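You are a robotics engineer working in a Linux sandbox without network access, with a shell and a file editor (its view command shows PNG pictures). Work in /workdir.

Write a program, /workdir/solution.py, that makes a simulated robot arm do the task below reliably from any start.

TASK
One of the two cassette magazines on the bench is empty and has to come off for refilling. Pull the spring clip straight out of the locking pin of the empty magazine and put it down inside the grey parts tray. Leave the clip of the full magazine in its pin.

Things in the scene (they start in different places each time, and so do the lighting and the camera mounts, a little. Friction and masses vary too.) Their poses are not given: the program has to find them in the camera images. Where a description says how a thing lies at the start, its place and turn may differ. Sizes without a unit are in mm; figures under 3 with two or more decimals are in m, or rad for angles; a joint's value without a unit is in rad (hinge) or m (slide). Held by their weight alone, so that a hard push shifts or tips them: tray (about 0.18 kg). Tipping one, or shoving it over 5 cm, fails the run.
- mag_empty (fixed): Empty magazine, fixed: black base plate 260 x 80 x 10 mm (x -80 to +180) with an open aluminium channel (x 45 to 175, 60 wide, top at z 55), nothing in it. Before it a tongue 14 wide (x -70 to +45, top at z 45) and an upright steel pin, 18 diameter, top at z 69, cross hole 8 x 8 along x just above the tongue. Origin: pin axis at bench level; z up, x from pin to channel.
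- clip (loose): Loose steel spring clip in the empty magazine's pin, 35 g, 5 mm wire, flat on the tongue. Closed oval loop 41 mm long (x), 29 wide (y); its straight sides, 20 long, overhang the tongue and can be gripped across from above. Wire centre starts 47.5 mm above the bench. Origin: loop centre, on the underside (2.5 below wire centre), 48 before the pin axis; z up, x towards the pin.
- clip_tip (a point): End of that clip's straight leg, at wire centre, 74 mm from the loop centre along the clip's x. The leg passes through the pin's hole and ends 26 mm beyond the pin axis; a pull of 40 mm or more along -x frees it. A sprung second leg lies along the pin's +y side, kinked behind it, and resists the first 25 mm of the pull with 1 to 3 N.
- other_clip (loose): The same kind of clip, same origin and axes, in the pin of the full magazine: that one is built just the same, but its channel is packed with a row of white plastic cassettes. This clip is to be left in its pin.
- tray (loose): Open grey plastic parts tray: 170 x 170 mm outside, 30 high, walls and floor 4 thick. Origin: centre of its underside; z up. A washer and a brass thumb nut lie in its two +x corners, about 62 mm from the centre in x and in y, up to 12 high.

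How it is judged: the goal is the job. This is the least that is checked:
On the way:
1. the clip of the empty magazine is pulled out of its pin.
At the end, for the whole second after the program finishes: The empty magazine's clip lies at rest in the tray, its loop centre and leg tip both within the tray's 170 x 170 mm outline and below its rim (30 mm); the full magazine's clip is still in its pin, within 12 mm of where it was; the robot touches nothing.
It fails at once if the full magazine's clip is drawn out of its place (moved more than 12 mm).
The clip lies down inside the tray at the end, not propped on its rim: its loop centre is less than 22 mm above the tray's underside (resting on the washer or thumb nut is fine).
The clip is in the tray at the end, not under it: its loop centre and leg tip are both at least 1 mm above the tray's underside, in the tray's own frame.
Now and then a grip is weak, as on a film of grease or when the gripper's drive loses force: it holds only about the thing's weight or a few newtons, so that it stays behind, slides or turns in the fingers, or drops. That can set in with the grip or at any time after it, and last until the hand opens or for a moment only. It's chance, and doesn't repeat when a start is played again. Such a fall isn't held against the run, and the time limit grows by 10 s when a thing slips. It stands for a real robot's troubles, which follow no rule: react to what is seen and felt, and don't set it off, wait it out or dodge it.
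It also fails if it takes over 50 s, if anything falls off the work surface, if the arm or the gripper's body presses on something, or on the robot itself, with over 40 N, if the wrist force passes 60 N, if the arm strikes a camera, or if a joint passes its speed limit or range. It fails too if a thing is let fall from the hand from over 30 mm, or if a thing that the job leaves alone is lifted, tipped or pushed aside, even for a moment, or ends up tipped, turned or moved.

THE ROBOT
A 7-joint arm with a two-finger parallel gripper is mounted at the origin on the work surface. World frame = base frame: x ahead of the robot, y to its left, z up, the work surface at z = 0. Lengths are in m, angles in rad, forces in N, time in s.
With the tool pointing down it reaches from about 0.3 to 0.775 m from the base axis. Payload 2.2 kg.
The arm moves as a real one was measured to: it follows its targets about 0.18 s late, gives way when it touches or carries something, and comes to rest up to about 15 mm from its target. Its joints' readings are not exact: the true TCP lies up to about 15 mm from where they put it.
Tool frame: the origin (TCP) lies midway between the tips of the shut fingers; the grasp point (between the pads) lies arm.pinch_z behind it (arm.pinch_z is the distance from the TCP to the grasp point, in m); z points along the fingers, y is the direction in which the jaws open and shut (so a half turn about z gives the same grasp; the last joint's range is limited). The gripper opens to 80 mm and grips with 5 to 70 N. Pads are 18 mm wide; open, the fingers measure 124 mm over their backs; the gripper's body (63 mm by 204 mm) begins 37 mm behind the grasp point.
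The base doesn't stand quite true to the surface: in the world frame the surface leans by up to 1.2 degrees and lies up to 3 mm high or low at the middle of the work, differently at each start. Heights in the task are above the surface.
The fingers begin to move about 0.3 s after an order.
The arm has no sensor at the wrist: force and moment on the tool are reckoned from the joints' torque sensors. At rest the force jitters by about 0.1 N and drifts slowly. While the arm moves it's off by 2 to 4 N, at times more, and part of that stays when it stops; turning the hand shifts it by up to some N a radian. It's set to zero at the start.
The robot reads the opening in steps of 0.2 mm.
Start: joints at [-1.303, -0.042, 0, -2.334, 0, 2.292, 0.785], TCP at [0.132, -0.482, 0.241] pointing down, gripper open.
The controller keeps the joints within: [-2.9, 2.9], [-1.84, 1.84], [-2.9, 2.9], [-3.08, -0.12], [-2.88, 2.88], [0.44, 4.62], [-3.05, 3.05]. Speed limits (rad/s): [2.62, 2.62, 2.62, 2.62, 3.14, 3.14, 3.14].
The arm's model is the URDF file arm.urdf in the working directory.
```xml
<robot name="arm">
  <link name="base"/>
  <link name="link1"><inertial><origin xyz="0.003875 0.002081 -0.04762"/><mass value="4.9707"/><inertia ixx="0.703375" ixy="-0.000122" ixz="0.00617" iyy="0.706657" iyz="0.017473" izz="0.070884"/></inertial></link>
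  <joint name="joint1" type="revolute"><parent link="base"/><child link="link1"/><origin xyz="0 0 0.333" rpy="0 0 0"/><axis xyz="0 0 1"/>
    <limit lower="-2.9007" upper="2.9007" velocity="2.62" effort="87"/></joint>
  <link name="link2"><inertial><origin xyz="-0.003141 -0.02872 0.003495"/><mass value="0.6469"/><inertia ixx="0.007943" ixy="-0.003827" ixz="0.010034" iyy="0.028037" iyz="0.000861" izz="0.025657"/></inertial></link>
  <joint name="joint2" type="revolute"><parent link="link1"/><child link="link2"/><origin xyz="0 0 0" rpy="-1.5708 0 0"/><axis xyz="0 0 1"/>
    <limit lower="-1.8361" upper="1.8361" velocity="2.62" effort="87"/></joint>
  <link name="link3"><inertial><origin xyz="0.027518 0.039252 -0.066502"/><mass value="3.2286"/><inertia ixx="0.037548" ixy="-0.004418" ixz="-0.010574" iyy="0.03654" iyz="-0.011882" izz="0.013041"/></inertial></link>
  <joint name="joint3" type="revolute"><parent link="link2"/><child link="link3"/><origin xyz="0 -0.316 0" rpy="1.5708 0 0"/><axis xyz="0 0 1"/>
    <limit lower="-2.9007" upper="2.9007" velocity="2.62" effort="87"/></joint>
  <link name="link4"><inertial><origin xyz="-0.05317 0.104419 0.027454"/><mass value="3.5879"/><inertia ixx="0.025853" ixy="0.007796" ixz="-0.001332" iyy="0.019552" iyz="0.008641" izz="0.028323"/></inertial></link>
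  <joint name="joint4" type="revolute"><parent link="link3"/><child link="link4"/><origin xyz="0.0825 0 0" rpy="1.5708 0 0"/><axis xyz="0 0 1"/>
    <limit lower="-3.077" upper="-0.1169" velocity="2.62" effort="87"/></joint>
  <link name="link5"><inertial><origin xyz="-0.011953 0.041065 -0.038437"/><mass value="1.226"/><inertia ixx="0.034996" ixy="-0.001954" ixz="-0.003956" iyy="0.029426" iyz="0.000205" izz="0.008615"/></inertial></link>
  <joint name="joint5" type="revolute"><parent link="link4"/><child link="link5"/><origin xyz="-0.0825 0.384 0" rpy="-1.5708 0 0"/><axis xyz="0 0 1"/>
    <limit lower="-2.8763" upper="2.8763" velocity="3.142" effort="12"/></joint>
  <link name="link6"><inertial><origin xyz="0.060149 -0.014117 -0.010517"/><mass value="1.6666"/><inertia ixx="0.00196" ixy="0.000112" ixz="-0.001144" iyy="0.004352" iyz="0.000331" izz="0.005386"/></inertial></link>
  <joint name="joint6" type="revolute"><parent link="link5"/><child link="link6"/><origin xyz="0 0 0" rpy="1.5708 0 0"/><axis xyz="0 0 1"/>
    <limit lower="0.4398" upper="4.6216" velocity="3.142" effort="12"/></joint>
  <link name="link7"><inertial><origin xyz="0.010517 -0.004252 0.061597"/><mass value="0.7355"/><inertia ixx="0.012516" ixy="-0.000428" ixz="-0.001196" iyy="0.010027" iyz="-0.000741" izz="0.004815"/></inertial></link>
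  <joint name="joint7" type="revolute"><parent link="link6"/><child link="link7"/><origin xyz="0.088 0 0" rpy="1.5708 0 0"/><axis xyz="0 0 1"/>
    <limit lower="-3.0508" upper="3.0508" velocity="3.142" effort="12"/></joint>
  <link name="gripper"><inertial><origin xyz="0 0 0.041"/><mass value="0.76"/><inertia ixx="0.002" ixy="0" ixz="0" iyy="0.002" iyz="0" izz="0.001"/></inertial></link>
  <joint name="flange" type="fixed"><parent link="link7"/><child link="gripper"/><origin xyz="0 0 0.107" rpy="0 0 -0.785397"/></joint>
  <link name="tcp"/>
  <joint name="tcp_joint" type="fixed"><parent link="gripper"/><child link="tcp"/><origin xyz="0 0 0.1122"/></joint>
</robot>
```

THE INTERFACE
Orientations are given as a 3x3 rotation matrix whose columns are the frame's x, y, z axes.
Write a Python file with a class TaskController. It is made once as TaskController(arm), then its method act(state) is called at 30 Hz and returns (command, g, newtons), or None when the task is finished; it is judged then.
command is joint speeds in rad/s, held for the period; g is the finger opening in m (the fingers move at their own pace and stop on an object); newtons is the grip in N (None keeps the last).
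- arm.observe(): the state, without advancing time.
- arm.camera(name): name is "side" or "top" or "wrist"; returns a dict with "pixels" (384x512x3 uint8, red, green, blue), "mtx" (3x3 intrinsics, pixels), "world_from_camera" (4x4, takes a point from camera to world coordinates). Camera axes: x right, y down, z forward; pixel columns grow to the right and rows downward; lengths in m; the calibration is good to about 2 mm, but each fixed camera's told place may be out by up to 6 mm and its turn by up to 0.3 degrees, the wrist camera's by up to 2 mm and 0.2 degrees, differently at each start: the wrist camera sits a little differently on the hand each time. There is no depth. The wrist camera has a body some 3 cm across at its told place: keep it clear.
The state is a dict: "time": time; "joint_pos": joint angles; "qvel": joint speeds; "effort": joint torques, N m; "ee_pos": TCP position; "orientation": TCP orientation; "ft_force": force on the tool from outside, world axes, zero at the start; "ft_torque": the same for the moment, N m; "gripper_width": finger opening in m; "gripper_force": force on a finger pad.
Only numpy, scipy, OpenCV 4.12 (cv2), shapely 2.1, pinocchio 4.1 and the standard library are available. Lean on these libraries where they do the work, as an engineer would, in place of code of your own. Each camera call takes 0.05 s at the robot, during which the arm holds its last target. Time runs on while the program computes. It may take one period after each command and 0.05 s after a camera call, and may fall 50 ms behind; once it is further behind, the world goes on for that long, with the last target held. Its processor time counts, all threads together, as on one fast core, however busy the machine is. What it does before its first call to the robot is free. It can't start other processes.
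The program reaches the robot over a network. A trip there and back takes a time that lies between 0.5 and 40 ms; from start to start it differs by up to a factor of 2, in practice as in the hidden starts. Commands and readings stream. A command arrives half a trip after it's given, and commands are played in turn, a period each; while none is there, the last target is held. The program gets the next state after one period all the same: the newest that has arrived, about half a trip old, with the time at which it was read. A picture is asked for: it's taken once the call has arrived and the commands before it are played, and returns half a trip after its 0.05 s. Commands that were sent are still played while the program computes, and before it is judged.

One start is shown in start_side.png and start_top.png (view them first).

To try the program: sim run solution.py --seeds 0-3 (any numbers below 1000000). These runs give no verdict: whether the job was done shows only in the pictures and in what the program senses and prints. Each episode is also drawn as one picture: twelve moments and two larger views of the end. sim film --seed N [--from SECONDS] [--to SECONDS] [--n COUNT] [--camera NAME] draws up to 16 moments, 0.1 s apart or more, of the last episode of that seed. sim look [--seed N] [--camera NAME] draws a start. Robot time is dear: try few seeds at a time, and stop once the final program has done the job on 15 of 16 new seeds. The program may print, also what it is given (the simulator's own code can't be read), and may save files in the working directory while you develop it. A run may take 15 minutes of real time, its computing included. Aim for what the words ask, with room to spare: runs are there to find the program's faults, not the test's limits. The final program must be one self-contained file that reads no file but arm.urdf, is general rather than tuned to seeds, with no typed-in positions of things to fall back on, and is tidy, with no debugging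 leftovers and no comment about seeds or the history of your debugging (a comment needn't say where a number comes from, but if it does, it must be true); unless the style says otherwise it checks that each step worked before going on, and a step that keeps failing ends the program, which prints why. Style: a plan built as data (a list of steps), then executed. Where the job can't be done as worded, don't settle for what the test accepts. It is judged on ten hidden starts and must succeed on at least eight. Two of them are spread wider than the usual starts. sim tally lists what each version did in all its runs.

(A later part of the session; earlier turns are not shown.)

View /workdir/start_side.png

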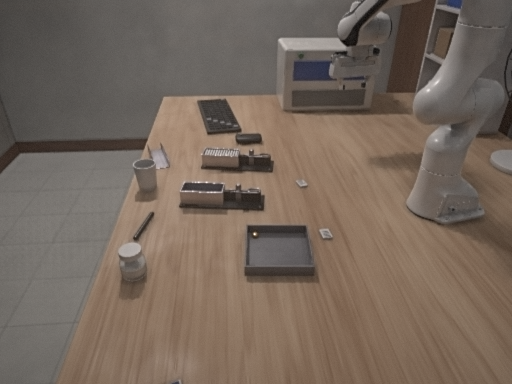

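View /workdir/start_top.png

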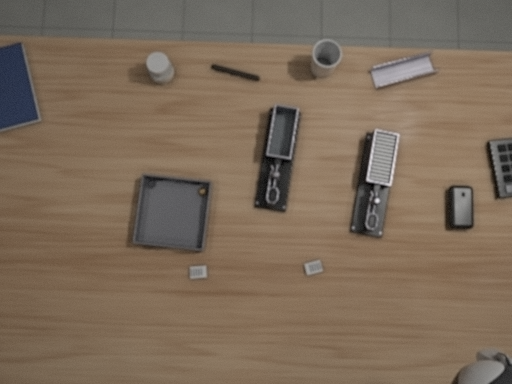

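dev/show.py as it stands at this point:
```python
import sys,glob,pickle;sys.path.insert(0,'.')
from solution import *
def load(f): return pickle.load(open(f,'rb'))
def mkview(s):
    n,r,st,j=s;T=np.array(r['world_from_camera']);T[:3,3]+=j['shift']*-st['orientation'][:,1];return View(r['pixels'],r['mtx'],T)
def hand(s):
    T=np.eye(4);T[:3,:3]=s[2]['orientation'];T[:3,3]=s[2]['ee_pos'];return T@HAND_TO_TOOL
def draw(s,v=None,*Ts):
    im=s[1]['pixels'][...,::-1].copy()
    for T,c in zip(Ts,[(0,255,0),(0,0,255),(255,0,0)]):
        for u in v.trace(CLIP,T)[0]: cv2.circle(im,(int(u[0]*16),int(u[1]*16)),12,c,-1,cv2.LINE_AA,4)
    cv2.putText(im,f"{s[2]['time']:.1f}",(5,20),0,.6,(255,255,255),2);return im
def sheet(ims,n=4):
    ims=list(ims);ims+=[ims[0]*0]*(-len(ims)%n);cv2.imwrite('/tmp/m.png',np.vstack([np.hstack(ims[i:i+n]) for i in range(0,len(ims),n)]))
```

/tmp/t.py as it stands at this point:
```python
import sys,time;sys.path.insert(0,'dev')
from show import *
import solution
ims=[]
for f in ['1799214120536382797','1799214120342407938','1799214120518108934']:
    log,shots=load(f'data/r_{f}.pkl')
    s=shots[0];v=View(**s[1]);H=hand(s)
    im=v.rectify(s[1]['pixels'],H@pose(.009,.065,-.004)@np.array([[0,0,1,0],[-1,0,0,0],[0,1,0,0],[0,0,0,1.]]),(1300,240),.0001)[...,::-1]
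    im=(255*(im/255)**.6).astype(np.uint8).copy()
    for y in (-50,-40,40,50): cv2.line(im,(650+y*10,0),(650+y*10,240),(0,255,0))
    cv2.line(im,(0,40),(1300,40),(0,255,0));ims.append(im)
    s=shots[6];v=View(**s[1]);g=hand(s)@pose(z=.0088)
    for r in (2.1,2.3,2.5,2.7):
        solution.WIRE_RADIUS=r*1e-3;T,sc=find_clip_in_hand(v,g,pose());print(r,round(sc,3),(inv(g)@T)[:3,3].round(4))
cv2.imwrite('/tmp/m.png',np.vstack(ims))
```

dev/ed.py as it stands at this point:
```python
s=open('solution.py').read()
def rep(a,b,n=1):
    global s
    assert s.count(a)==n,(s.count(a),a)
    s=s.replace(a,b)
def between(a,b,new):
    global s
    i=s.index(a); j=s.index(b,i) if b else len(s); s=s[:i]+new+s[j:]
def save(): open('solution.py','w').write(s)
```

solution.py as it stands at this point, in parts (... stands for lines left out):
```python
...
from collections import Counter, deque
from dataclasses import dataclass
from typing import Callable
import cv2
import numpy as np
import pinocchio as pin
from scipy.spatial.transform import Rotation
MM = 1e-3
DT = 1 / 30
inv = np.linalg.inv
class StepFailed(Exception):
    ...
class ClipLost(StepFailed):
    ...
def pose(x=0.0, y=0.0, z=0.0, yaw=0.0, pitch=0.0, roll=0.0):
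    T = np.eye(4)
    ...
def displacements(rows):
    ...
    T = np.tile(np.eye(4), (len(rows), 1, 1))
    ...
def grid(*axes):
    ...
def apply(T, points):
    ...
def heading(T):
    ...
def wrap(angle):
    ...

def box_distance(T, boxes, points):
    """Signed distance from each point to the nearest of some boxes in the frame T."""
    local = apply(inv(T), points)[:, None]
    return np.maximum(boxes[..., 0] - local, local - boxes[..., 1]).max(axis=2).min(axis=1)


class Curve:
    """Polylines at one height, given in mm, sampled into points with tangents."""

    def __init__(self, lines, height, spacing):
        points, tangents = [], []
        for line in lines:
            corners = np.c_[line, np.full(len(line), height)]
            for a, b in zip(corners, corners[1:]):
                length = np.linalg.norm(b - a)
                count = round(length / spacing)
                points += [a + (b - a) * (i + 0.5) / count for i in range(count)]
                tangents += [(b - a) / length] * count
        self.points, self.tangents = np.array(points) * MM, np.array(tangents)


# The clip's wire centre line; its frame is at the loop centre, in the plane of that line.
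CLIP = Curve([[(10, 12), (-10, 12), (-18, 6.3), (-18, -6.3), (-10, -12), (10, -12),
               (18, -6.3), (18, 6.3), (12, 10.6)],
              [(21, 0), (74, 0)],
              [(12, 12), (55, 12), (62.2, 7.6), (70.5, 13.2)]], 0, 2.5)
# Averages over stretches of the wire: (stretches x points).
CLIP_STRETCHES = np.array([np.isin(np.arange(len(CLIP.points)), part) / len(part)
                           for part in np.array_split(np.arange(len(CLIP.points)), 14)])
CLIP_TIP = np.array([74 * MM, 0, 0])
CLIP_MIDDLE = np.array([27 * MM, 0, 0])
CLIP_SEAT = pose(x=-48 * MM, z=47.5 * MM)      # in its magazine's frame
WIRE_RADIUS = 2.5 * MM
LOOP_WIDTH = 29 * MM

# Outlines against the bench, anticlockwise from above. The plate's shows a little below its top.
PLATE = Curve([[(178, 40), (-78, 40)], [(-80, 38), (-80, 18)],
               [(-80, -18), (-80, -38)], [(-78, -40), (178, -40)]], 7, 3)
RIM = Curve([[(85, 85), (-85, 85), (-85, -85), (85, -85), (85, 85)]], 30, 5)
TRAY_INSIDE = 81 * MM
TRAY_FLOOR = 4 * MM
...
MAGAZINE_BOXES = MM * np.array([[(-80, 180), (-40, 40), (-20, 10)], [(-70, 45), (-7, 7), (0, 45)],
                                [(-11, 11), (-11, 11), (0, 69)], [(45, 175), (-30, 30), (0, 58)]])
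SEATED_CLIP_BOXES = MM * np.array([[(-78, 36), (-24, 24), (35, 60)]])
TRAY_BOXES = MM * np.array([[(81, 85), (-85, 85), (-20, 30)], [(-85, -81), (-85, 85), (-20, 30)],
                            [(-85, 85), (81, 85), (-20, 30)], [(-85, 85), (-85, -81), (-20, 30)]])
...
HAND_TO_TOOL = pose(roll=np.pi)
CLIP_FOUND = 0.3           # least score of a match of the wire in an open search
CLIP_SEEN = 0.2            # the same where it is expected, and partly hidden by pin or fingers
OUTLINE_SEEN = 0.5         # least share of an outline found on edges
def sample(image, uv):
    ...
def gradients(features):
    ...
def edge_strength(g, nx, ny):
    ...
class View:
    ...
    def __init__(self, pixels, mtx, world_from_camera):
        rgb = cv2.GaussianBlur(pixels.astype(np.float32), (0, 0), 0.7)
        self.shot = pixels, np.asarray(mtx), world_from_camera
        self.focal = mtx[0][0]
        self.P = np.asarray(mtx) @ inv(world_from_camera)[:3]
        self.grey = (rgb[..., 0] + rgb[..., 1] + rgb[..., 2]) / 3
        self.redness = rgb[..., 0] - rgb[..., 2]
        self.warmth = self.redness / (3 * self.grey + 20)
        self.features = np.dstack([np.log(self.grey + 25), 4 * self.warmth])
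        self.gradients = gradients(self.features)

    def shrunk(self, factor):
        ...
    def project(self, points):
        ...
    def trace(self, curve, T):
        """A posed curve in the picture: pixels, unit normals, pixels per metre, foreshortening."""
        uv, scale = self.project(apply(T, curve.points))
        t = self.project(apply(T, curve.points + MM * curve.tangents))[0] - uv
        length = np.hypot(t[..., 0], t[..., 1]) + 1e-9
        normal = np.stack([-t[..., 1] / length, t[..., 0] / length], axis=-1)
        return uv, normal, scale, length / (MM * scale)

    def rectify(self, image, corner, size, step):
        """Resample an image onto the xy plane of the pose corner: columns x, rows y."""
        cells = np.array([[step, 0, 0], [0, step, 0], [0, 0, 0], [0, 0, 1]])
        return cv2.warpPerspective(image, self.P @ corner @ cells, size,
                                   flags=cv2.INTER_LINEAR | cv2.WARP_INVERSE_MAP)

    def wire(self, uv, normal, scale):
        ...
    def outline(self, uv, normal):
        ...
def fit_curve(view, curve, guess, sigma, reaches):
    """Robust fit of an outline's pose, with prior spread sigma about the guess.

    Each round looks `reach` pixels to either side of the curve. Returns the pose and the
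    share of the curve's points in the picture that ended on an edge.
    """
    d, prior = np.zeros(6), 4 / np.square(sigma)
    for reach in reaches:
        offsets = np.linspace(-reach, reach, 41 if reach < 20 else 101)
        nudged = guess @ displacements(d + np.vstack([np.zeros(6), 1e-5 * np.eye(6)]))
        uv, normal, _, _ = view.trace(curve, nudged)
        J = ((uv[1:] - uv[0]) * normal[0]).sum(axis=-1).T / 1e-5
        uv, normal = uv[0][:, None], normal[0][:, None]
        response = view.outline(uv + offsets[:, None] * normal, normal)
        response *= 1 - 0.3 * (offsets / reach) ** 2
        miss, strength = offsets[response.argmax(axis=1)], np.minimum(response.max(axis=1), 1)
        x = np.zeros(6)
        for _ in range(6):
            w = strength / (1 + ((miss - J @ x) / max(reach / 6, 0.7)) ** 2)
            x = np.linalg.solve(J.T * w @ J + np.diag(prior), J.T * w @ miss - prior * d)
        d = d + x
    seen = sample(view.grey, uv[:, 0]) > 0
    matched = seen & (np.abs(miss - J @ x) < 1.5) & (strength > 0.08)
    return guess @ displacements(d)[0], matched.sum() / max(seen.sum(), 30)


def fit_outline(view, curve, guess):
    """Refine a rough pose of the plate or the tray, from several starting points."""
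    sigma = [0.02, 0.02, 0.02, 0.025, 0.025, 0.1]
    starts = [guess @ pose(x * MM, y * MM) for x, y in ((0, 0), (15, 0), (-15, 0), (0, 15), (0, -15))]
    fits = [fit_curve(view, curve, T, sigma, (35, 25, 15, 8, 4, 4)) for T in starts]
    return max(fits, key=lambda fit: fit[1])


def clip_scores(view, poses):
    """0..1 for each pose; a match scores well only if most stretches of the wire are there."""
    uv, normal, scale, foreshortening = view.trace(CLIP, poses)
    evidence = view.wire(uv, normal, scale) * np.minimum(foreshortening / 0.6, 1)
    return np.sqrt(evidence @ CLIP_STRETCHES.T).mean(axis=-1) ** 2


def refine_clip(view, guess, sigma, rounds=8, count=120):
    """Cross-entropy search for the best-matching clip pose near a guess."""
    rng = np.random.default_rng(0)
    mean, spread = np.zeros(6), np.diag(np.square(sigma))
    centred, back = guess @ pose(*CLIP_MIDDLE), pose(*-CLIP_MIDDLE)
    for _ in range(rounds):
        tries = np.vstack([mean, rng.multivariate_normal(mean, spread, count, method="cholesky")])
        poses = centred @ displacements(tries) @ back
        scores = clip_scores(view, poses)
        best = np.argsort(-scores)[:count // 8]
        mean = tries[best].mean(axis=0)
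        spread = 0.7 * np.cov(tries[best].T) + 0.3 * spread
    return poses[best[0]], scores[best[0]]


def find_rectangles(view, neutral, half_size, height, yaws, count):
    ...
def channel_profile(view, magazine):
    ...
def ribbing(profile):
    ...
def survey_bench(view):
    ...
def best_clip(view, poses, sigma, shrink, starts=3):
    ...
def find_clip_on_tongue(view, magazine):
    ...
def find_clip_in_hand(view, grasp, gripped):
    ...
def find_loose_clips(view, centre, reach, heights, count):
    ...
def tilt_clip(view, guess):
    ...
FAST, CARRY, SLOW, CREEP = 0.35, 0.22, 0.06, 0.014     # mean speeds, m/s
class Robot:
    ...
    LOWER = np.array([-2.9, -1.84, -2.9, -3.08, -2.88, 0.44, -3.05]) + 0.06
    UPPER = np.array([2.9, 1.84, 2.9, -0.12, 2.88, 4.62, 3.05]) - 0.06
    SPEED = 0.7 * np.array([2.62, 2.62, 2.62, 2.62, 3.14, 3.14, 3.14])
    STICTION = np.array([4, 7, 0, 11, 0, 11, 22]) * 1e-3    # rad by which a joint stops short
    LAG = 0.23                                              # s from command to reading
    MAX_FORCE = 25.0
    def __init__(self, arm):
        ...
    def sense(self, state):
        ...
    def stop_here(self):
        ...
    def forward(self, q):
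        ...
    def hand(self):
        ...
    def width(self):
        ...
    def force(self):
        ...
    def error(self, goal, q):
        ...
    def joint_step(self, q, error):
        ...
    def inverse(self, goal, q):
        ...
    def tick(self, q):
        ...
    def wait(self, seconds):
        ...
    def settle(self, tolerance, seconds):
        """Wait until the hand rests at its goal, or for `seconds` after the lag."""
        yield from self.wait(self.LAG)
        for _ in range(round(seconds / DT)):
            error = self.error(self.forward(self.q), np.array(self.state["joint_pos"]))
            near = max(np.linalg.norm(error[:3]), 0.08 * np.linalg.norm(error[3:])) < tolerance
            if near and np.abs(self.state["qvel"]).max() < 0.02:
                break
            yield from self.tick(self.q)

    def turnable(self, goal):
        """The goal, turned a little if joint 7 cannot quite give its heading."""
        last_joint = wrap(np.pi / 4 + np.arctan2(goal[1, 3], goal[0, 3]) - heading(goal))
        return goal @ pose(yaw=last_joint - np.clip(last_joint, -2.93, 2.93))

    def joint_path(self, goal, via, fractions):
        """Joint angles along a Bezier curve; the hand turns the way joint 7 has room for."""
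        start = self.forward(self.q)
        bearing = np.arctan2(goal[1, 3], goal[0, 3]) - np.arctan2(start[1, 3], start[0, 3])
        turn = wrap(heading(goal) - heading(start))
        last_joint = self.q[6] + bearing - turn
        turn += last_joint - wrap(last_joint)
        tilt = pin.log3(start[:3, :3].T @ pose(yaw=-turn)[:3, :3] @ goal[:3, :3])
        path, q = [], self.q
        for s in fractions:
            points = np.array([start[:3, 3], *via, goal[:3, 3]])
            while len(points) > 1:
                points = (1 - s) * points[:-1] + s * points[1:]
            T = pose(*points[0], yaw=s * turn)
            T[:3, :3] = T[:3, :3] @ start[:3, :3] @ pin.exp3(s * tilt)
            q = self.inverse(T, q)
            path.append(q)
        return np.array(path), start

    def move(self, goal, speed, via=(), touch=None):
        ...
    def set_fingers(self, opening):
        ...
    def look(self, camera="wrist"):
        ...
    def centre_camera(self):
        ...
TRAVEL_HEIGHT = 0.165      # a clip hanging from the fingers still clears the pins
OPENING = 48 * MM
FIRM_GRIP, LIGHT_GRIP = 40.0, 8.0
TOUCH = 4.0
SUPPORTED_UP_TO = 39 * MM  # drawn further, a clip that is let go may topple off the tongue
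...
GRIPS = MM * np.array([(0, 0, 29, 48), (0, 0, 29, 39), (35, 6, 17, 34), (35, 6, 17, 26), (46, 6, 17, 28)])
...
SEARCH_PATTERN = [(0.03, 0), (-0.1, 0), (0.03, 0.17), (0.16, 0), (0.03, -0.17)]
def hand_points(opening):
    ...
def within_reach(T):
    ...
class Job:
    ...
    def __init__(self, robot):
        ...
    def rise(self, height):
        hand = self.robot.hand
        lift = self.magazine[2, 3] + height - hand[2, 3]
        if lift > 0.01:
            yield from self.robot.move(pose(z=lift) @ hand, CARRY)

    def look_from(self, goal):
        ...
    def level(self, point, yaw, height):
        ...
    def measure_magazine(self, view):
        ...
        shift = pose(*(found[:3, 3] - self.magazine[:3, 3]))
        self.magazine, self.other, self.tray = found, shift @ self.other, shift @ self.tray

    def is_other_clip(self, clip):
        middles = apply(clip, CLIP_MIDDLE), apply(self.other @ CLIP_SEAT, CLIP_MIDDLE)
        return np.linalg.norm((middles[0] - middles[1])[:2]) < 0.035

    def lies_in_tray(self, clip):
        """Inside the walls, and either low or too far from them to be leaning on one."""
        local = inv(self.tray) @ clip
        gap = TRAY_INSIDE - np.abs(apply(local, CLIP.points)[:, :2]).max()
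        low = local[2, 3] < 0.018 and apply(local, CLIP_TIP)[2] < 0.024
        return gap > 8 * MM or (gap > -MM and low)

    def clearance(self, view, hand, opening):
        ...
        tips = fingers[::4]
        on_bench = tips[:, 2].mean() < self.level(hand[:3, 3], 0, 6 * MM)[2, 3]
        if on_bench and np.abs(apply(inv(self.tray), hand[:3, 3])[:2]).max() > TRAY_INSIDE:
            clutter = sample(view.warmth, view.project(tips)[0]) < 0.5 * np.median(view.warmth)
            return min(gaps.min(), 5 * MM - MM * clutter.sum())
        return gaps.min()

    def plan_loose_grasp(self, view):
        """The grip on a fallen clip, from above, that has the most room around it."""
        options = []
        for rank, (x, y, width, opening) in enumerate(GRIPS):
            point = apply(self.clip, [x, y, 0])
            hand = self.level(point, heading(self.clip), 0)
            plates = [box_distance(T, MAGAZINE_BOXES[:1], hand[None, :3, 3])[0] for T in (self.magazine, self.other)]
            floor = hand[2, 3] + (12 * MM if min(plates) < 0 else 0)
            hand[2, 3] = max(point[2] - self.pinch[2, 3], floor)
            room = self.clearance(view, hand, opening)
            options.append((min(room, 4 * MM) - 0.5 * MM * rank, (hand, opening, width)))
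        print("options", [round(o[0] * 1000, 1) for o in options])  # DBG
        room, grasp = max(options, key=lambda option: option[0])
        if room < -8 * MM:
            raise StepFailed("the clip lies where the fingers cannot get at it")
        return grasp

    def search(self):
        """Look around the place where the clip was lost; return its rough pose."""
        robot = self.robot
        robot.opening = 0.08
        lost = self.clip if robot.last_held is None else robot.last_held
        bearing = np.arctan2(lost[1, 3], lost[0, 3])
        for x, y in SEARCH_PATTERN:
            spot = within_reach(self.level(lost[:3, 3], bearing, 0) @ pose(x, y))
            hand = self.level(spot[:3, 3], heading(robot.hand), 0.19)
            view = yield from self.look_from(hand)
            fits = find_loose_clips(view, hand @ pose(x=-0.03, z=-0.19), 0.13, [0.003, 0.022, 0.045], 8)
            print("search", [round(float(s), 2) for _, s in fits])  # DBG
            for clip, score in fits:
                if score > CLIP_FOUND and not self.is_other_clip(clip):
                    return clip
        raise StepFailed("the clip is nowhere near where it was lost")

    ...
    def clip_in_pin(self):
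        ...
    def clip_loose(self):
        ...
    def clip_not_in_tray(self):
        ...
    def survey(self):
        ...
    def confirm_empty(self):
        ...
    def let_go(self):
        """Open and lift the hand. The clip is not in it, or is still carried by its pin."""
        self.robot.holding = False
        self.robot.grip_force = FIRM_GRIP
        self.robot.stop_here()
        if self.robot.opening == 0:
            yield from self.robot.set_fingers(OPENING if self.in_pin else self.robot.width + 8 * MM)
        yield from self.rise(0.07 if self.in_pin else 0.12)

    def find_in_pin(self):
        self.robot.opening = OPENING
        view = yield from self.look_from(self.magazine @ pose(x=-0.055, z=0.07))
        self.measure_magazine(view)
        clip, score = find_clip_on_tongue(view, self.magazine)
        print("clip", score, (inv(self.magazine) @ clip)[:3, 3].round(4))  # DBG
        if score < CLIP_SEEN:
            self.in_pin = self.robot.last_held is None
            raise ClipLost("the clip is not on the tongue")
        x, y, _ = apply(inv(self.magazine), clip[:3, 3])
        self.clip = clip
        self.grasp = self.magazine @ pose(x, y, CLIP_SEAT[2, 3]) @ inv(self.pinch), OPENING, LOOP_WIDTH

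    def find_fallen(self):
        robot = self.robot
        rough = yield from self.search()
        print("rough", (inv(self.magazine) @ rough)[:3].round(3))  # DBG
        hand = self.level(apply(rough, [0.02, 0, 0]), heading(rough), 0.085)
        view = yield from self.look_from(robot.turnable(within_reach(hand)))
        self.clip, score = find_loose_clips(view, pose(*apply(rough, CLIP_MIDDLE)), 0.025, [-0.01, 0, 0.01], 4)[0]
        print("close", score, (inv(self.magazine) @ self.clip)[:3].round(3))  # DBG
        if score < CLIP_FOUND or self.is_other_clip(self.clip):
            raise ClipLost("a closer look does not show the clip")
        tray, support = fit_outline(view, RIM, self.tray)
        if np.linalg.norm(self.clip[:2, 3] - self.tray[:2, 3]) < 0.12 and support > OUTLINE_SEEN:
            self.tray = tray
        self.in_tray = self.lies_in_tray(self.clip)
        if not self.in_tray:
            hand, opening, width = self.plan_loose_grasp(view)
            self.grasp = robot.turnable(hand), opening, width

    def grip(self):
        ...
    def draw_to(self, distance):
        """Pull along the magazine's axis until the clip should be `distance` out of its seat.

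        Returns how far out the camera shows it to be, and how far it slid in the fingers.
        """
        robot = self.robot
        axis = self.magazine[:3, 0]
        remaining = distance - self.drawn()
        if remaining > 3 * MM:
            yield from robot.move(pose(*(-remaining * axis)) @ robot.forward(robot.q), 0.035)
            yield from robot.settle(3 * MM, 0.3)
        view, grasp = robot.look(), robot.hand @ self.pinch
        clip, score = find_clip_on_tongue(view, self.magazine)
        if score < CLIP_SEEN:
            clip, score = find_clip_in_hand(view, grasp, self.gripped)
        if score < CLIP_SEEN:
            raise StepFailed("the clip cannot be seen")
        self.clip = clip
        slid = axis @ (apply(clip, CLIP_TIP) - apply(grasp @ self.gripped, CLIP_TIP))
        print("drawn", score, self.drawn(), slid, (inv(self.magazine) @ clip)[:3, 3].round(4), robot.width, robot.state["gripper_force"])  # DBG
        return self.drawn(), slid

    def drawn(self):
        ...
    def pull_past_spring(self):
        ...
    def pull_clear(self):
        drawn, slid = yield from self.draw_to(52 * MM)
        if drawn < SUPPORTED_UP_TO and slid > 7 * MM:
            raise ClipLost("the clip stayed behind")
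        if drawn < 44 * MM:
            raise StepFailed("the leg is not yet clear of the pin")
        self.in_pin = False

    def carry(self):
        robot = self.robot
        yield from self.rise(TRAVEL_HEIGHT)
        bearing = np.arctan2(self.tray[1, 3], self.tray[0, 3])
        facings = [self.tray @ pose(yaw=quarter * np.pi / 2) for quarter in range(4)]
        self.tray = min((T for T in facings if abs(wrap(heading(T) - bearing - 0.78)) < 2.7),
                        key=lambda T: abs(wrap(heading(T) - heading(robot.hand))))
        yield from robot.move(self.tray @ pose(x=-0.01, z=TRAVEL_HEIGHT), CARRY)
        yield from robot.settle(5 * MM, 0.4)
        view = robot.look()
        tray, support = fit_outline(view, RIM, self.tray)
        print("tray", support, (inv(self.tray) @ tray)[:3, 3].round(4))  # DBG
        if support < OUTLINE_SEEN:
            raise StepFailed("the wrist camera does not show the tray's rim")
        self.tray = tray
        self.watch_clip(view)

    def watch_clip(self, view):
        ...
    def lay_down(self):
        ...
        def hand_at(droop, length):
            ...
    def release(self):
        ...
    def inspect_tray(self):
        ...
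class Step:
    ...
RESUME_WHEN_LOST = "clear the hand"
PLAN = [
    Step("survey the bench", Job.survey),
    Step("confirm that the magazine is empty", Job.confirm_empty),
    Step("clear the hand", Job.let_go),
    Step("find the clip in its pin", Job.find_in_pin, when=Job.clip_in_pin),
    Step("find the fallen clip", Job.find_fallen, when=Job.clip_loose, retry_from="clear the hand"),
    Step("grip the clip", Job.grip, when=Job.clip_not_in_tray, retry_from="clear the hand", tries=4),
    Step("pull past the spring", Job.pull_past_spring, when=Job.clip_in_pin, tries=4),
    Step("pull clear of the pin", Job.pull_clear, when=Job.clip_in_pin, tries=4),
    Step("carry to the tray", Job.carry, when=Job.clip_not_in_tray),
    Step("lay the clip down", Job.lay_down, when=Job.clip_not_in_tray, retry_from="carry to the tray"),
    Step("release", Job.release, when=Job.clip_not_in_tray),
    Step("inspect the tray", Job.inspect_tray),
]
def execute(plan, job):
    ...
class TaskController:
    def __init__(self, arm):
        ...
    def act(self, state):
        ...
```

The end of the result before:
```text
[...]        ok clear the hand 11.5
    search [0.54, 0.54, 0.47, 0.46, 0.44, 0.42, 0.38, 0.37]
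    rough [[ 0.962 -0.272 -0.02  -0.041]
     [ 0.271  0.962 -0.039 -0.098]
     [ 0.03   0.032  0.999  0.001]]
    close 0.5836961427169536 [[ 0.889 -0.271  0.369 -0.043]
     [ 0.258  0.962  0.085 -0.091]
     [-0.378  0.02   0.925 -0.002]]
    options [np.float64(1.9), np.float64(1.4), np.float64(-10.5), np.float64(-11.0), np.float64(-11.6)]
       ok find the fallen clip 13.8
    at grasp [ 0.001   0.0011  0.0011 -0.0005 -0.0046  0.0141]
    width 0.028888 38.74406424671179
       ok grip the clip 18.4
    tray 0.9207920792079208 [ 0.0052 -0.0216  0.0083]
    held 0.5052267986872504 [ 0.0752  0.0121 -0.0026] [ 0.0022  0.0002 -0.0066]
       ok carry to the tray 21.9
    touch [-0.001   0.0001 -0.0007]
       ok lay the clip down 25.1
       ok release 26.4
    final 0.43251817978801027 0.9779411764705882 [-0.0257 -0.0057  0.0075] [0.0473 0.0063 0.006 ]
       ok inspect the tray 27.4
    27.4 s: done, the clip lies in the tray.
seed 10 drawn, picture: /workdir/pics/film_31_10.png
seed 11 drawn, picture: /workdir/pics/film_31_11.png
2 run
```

```bash
cd /workdir; cat > /tmp/t.py <<'E'
import sys,time;sys.path.insert(0,'dev')
from show import *
ims=[]
log,shots=load('data/r_1799214463679903782.pkl')
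s=shots[-4];v=mkview(s);T=s[3]['tray'];r=find_loose_clips(v,T,.08,[.0065],3);print([x[1] for x in r]);ims.append(draw(s,v,*[x[0] for x in r]))
s=shots[-1];v=mkview(s);T=s[3]['tray'];r=find_loose_clips(v,T,.08,[.0065],3);print([x[1] for x in r]);ims.append(draw(s,v,*[x[0] for x in r]))
ims+= [draw(shots[-2]),draw(shots[-3])]
for f in ['1799214504369177796','1799214504369034456','1799214553083856619','1799214553070523030']:
    log,shots=load(f'data/r_{f}.pkl')
    C=shots[-2][3]['clip']
    for s in shots[-4:-2]: ims.append(draw(s,mkview(s),C))
sheet(ims)
E
python3 /tmp/t.py
```

View /tmp/m.png

```text
[np.float64(0.4379678088792465), np.float64(0.2828591030752425), np.float64(0.2549264330376141)]
[np.float64(0.4512049284673031), np.float64(0.3573193772912347), np.float64(0.25801559539614477)]
```

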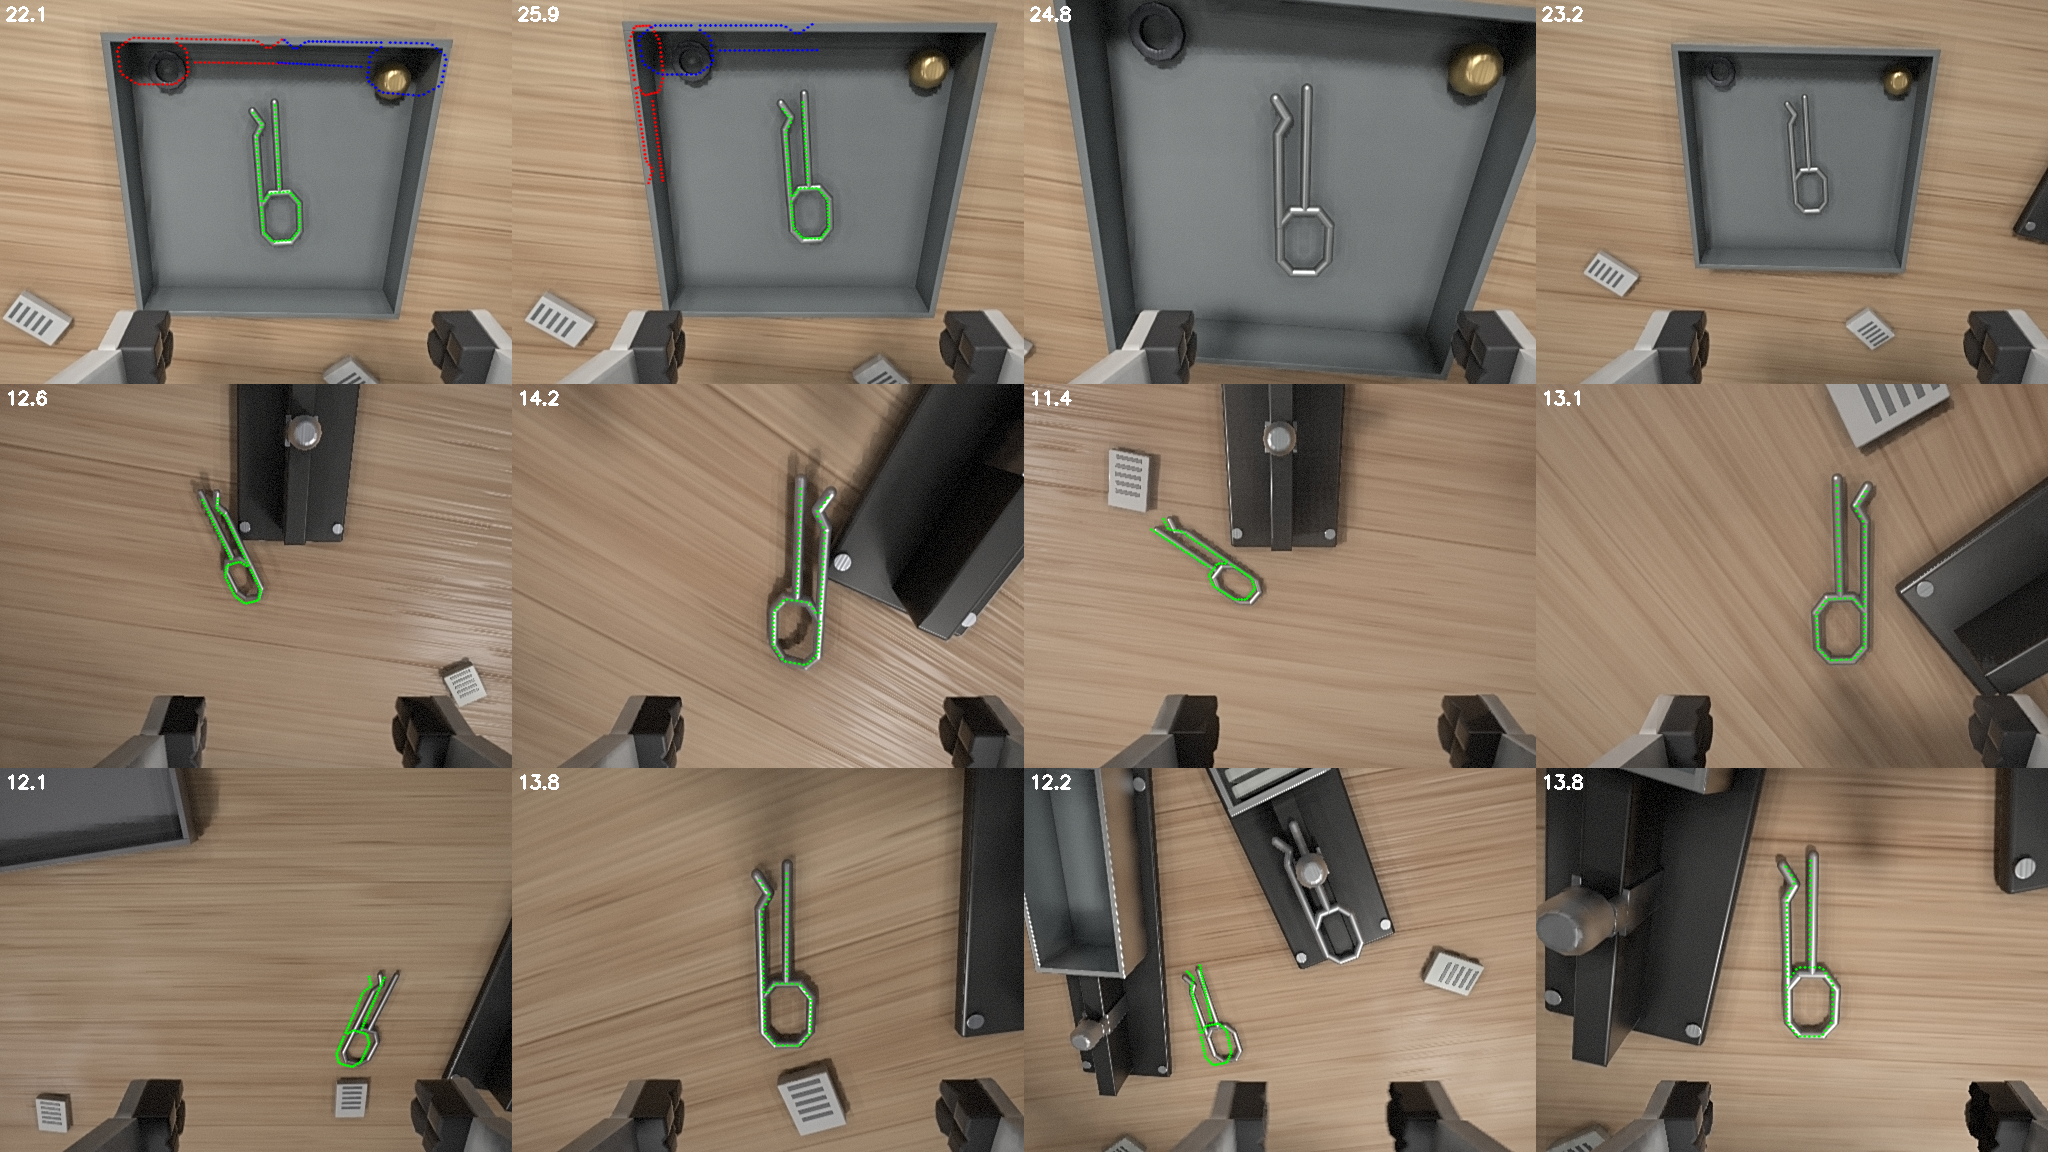

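```bash
cd /workdir; python3 - <<'E'
import sys;sys.path.insert(0,'dev')
from ed import *
rep('''pixels, unit normals, pixels per metre, foreshortening."""''','''pixel positions, unit normals, pixels per metre."""''')
between("        length = np.hypot(t[..., 0]","    def rectify",'''        t /= np.hypot(t[..., :1], t[..., 1:]) + 1e-9
        return uv, np.stack([-t[..., 1], t[..., 0]], axis=-1), scale

''')
rep("uv, normal, _, _ = view.trace","uv, normal, _ = view.trace")
rep("        self.focal = mtx[0][0]\n","        self.focal, self.eye = mtx[0][0], world_from_camera[:3, 3]\n")
between("def clip_scores","def refine_clip",'''def clip_scores(view, poses):
    """0..1 for each pose; a match scores well only if most stretches of the wire are there.

    Poses seen edge-on would match any straight line, and are marked down; so, a little,
    are those that are not level.
    """
    evidence = view.wire(*view.trace(CLIP, poses))
    match = np.sqrt(evidence @ CLIP_STRETCHES.T).mean(axis=-1) ** 2
    rays = apply(poses, [CLIP_MIDDLE])[:, 0] - view.eye
    facing = np.abs((rays * poses[:, :3, 2]).sum(axis=1)) / np.linalg.norm(rays, axis=1)
    return match * np.minimum(facing / 0.55, 1) * (0.8 + 0.2 * poses[:, 2, 2] ** 6)


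''')
between("    def turnable","    def joint_path",'''    @staticmethod
    def last_joint(goal):
        """The angle of joint 7 for a level hand pose."""
        return wrap(np.pi / 4 + bearing(goal) - heading(goal))

    def turnable(self, goal):
        """The goal, turned a little if joint 7 cannot quite give its heading."""
        angle = self.last_joint(goal)
        return goal @ pose(yaw=angle - np.clip(angle, -2.93, 2.93))

''')
between("        bearing = np.arctan2(goal[1, 3]","        tilt = pin",'''        turn = wrap(heading(goal) - heading(start))
        unwrapped = self.q[6] + bearing(goal) - bearing(start) - turn
        turn += unwrapped - wrap(unwrapped)
''')
rep("def wrap(",'''def bearing(T):
    return np.arctan2(T[1, 3], T[0, 3])


def wrap(''')
rep("        bearing = np.arctan2(lost[1, 3], lost[0, 3])\n","")
rep("self.level(lost[:3, 3], bearing, 0)","self.level(lost[:3, 3], bearing(lost), 0)")
rep("        bearing = np.arctan2(self.tray[1, 3], self.tray[0, 3])\n","")
rep("if abs(wrap(heading(T) - bearing - 0.78)) < 2.7)","if abs(robot.last_joint(T)) < 2.7)")
rep("hand = self.level(spot[:3, 3], heading(robot.hand), 0.19)","hand = robot.turnable(self.level(spot[:3, 3], heading(robot.hand), 0.19))")
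rep("        self.robot.stop_here()\n        if self.robot.opening","        if self.robot.opening")
rep('''        hand = self.robot.hand
        lift =''','''        hand = self.robot.goal
        lift =''')
rep('''    @property
    def width''','''    @property
    def goal(self):
        return self.forward(self.q)

    @property
    def width''')
rep("robot.forward(robot.q)","robot.goal")
rep("self.error(self.forward(self.q), np","self.error(self.goal, np")
rep("start = self.forward(self.q)","start = self.goal")
between("            self.in_pin = self.robot.last_held is None","    def find_fallen",'''            self.in_pin = False
            raise ClipLost("the clip is not on the tongue")
        self.clip = clip
        self.grasp = self.plan_seated_grasp()

''')
rep('''        if not self.in_tray:
            hand, opening''','''        self.in_pin = self.sticks_in_pin(self.clip)
        if self.in_pin:
            raise ClipLost("the clip is still in its pin")
        if not self.in_tray:
            hand, opening''')
rep('''    def lies_in_tray''','''    def sticks_in_pin(self, clip):
        loop, tip = apply(inv(self.magazine) @ clip, [np.zeros(3), CLIP_TIP])
        return tip[0] > -0.014 and max(abs(loop[1]), abs(tip[1])) < 0.012 and loop[2] > 0.035

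    def lies_in_tray''')
rep('''    def plan_loose_grasp''','''    def plan_seated_grasp(self):
        """Across the loop, square to the magazine, whose pose gives the better height."""
        x, y, _ = apply(inv(self.magazine), self.clip[:3, 3])
        return self.magazine @ pose(x, y, CLIP_SEAT[2, 3]) @ inv(self.pinch), OPENING, LOOP_WIDTH

    def plan_loose_grasp''')
save()
E
cat > dev/neg.py <<'E'
import sys,time;sys.path.insert(0,'dev')
from show import *
from multiprocessing import Pool
def one(f):
    cv2.setNumThreads(1);out=[]
    log,shots=load(f)
    for s in shots[2:]:
        H=hand(s)
        if s[0]!='wrist' or H[2,3]<.115 or s[2]['gripper_width']<.06: continue
        v=mkview(s);z=s[3]['magazine'][2,3]
        r=find_loose_clips(v,pose(*H[:2,3],z,heading(H))@pose(x=-.03),.13,[.003,.022,.045],8)
        m=apply(r[0][0],CLIP_MIDDLE)
        far=[sc for T,sc in r if np.linalg.norm((apply(T,CLIP_MIDDLE)-m)[:2])>.04]
        # blank out the best match and search again
        px=s[1]['pixels'].copy();mask=np.zeros(px.shape[:2],np.uint8)
        for u in v.trace(CLIP,r[0][0])[0]: cv2.circle(mask,(int(u[0]),int(u[1])),11,255,-1)
        v2=View(cv2.inpaint(px,mask,3,cv2.INPAINT_TELEA),*v.shot[1:])
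        r2=find_loose_clips(v2,pose(*H[:2,3],z,heading(H))@pose(x=-.03),.13,[.003,.022,.045],8)
        out.append((f[-10:-4],round(s[2]['time'],1),round(r[0][1],2),round(abs(r[0][0][2,2]),2),'false',round(r2[0][1],2),draw(s,v,r[0][0],r2[0][0])))
    return out
R=sum(Pool(4).map(one,sorted(glob.glob('data/r_*'))),[])
for r in R: print(*r[:-1])
R.sort(key=lambda r:-r[5]);sheet([r[-1] for r in R[:8]]+[r[-1] for r in sorted(R,key=lambda r:r[2])[:4]])
E
python3 dev/neg.py
```

View /tmp/m.png

```text
407938 3.1 0.49 1.0 false 0.3
108934 3.9 0.51 1.0 false 0.4
382797 2.3 0.52 1.0 false 0.39
389345 2.2 0.51 1.0 false 0.48
389345 16.2 0.57 1.0 false 0.33
966356 4.5 0.48 1.0 false 0.36
966356 19.1 0.36 0.99 false 0.29
251419 2.6 0.48 1.0 false 0.37
251419 16.8 0.55 1.0 false 0.29
608415 3.1 0.45 1.0 false 0.33
608415 17.8 0.51 0.97 false 0.33
903782 2.4 0.53 1.0 false 0.33
903782 22.1 0.44 0.99 false 0.31
903782 23.2 0.48 1.0 false 0.36
903782 25.9 0.45 1.0 false 0.33
034456 2.3 0.51 1.0 false 0.31
034456 11.4 0.56 1.0 false 0.18
034456 26.4 0.4 0.99 false 0.26
177796 3.8 0.58 1.0 false 0.36
177796 29.3 0.57 0.99 false 0.32
523030 3.0 0.58 1.0 false 0.35
523030 27.4 0.42 1.0 false 0.33
856619 2.2 0.5 1.0 false 0.37
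856619 12.1 0.62 1.0 false 0.29
856619 26.7 0.54 0.99 false 0.31
```

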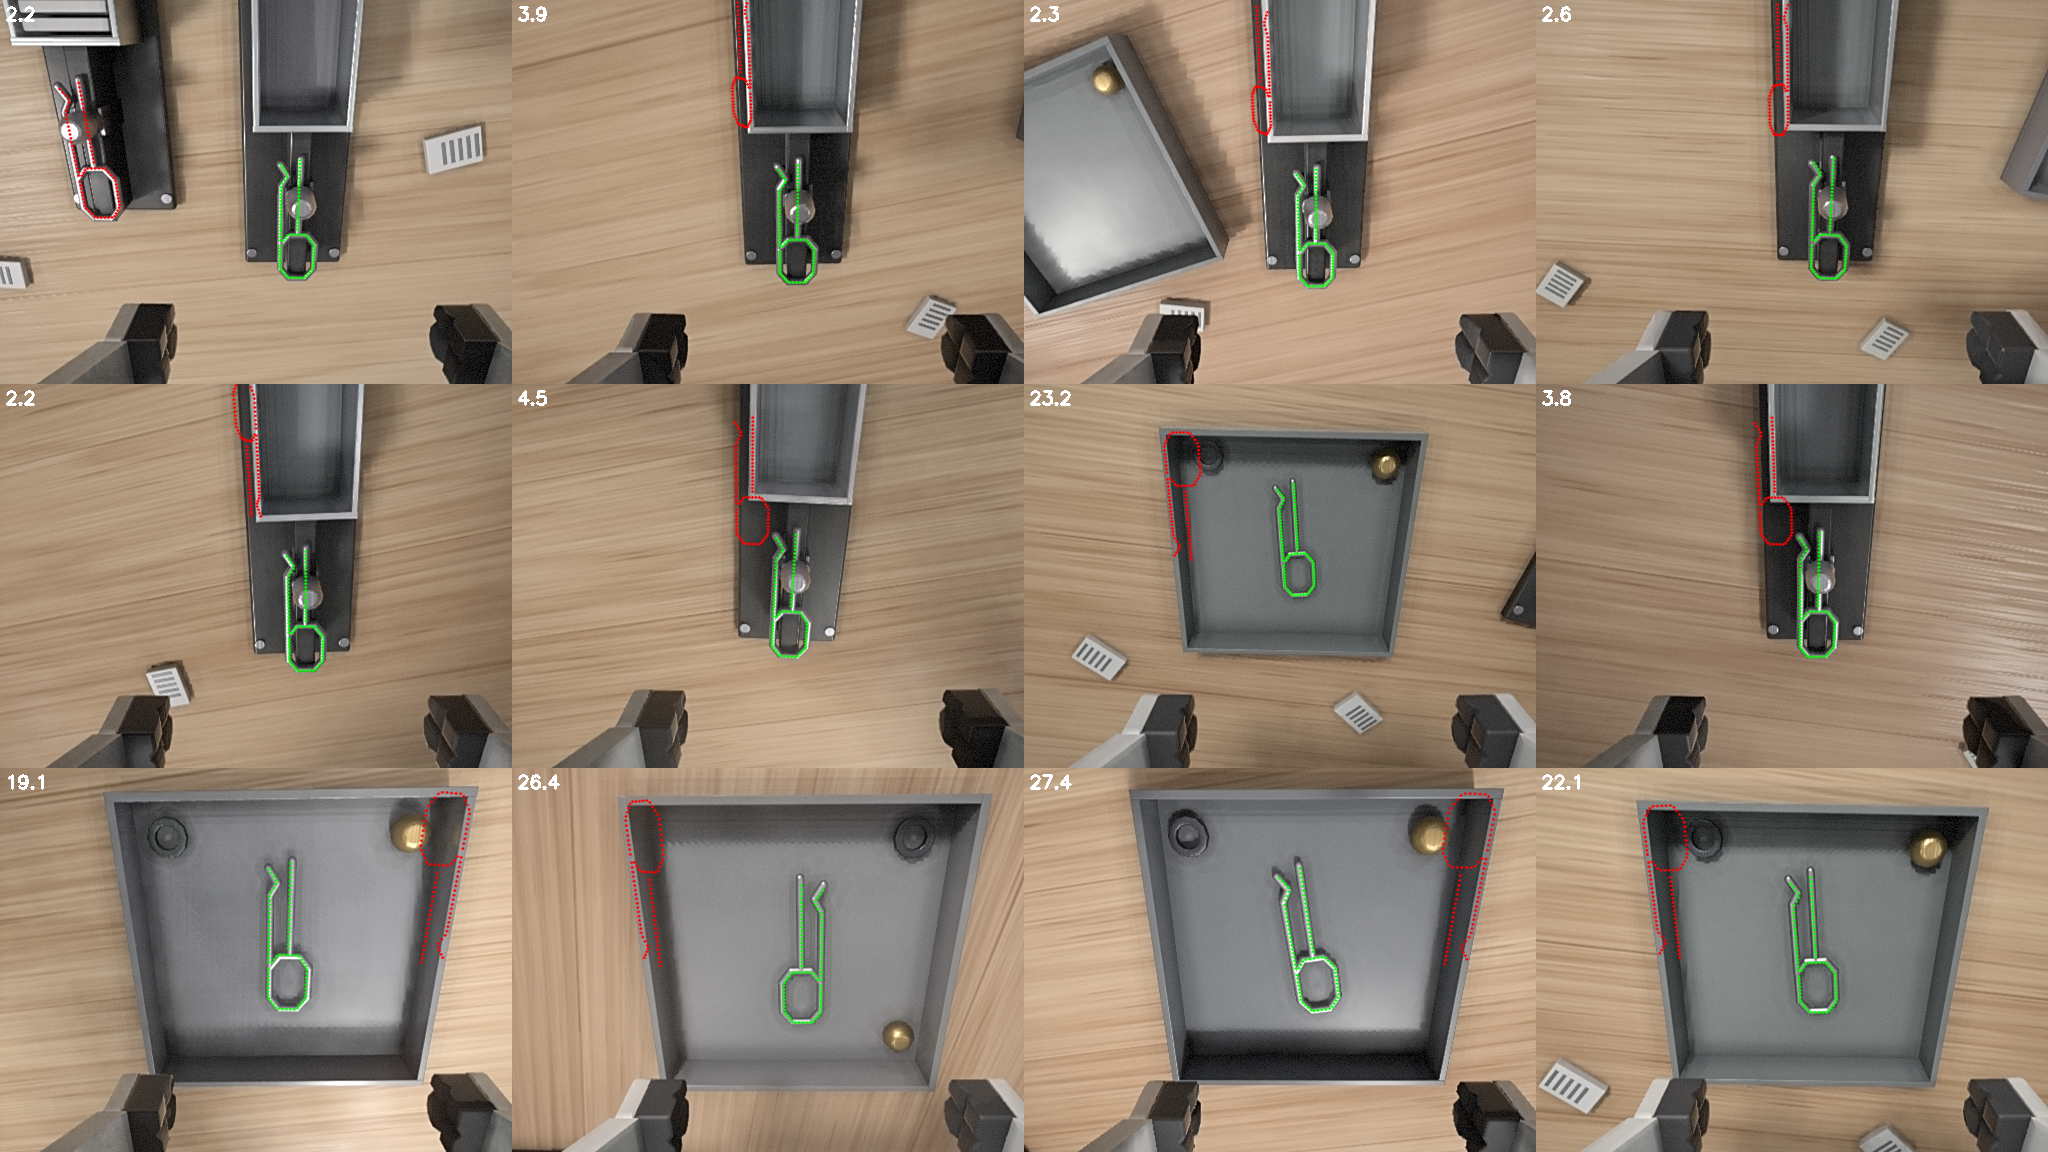

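```bash
cd /workdir; python3 - <<'E'
import sys;sys.path.insert(0,'dev')
from ed import *
between("class Curve:","# The clip's wire",'''class Curve:
    """Polylines at one height, given in mm, sampled into points with tangents."""

    def __init__(self, lines, height, spacing):
        points, tangents, sides = [], [], []
        for line in lines:
            corners = np.c_[line, np.full(len(line), height)]
            for a, b in zip(corners, corners[1:]):
                length = np.linalg.norm(b - a)
                count = round(length / spacing)
                points += [a + (b - a) * (i + 0.5) / count for i in range(count)]
                tangents += [(b - a) / length] * count
                sides.append(count)
        self.points, self.tangents = np.array(points) * MM, np.array(tangents)
        self.side_means = np.repeat(np.diag(1 / np.array(sides)), sides, axis=0)   # points x sides


''')
between("# Averages over stretches","CLIP_TIP =","")
rep("[(21, 0), (74, 0)],","[(21, 0), (48, 0), (74, 0)],")
rep("[(12, 12), (55, 12),","[(12, 12), (34, 12), (55, 12),")
rep("CLIP_STRETCHES.T","CLIP.side_means")
rep("only if most stretches of the wire are there","only if most of the wire's sides are there")
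save()
E
python3 dev/neg.py
cat > dev/pos.py <<'E'
import sys,time;sys.path.insert(0,'dev')
from show import *
from multiprocessing import Pool
def one(f):
    cv2.setNumThreads(1);out=[]
    log,shots=load(f)
    for s in shots[3:]:
        H=hand(s);j=s[3]
        if s[0]!='wrist' or 'gripped' not in j: continue
        v=mkview(s);L=inv(j['magazine'])@H
        if j['in_pin']:
            T,sc=find_clip_on_tongue(v,j['magazine']);out.append(('t',round(float(sc),2)))
        elif s[2]['gripper_width']<.03:
            T,sc=find_clip_in_hand(v,H@pose(z=.0088),j['gripped']);out.append(('h',round(float(sc),2),int(apply(inv(H@pose(z=.0088))@T,CLIP_TIP)[2]*1000)))
        elif np.hypot(*L[:2,3])<.16: out.append(('NEG',round(float(find_clip_on_tongue(v,j['magazine'])[1]),2)))
    return out
for r in Pool(4).map(one,sorted(glob.glob('data/r_*'))): print(*r)
E
python3 dev/pos.py
```

```text
407938 3.1 0.49 0.99 false 0.23
108934 3.9 0.53 1.0 false 0.31
382797 2.3 0.52 1.0 false 0.31
389345 2.2 0.52 1.0 false 0.47
389345 16.2 0.5 1.0 false 0.27
966356 4.5 0.5 1.0 false 0.27
966356 19.1 0.35 1.0 false 0.23
251419 2.6 0.52 1.0 false 0.3
251419 16.8 0.5 1.0 false 0.25
608415 3.1 0.47 0.99 false 0.25
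608415 17.8 0.5 1.0 false 0.28
903782 2.4 0.54 1.0 false 0.24
903782 22.1 0.42 0.99 false 0.25
903782 23.2 0.4 1.0 false 0.27
903782 25.9 0.43 1.0 false 0.27
034456 2.3 0.52 1.0 false 0.27
034456 11.4 0.52 0.99 false 0.17
034456 26.4 0.37 1.0 false 0.23
177796 3.8 0.59 1.0 false 0.26
177796 29.3 0.47 0.99 false 0.25
523030 3.0 0.56 1.0 false 0.27
523030 27.4 0.48 1.0 false 0.28
856619 2.2 0.51 1.0 false 0.31
856619 12.1 0.59 1.0 false 0.25
856619 26.7 0.49 1.0 false 0.26



('t', 0.5) ('t', 0.3) ('t', 0.37) ('h', 0.35, 1)
('t', 0.47) ('t', 0.31) ('t', 0.37) ('h', 0.28, 0)
('t', 0.49) ('t', 0.26) ('t', 0.27) ('h', 0.22, -11)
('t', 0.45) ('t', 0.26) ('t', 0.29) ('h', 0.35, 1)
('t', 0.51) ('t', 0.43) ('t', 0.53) ('t', 0.32) ('t', 0.31) ('h', 0.21, -6)
('t', 0.49) ('t', 0.27) ('t', 0.27) ('NEG', 0.09) ('NEG', 0.03) ('h', 0.43, -6)
('t', 0.53) ('t', 0.29) ('t', 0.3) ('NEG', 0.12) ('NEG', 0.07) ('h', 0.37, -6)
('t', 0.5) ('t', 0.28) ('t', 0.27) ('NEG', 0.07) ('h', 0.47, -4)
('t', 0.48) ('t', 0.29) ('t', 0.36) ('NEG', 0.0) ('h', 0.57, -6)
```

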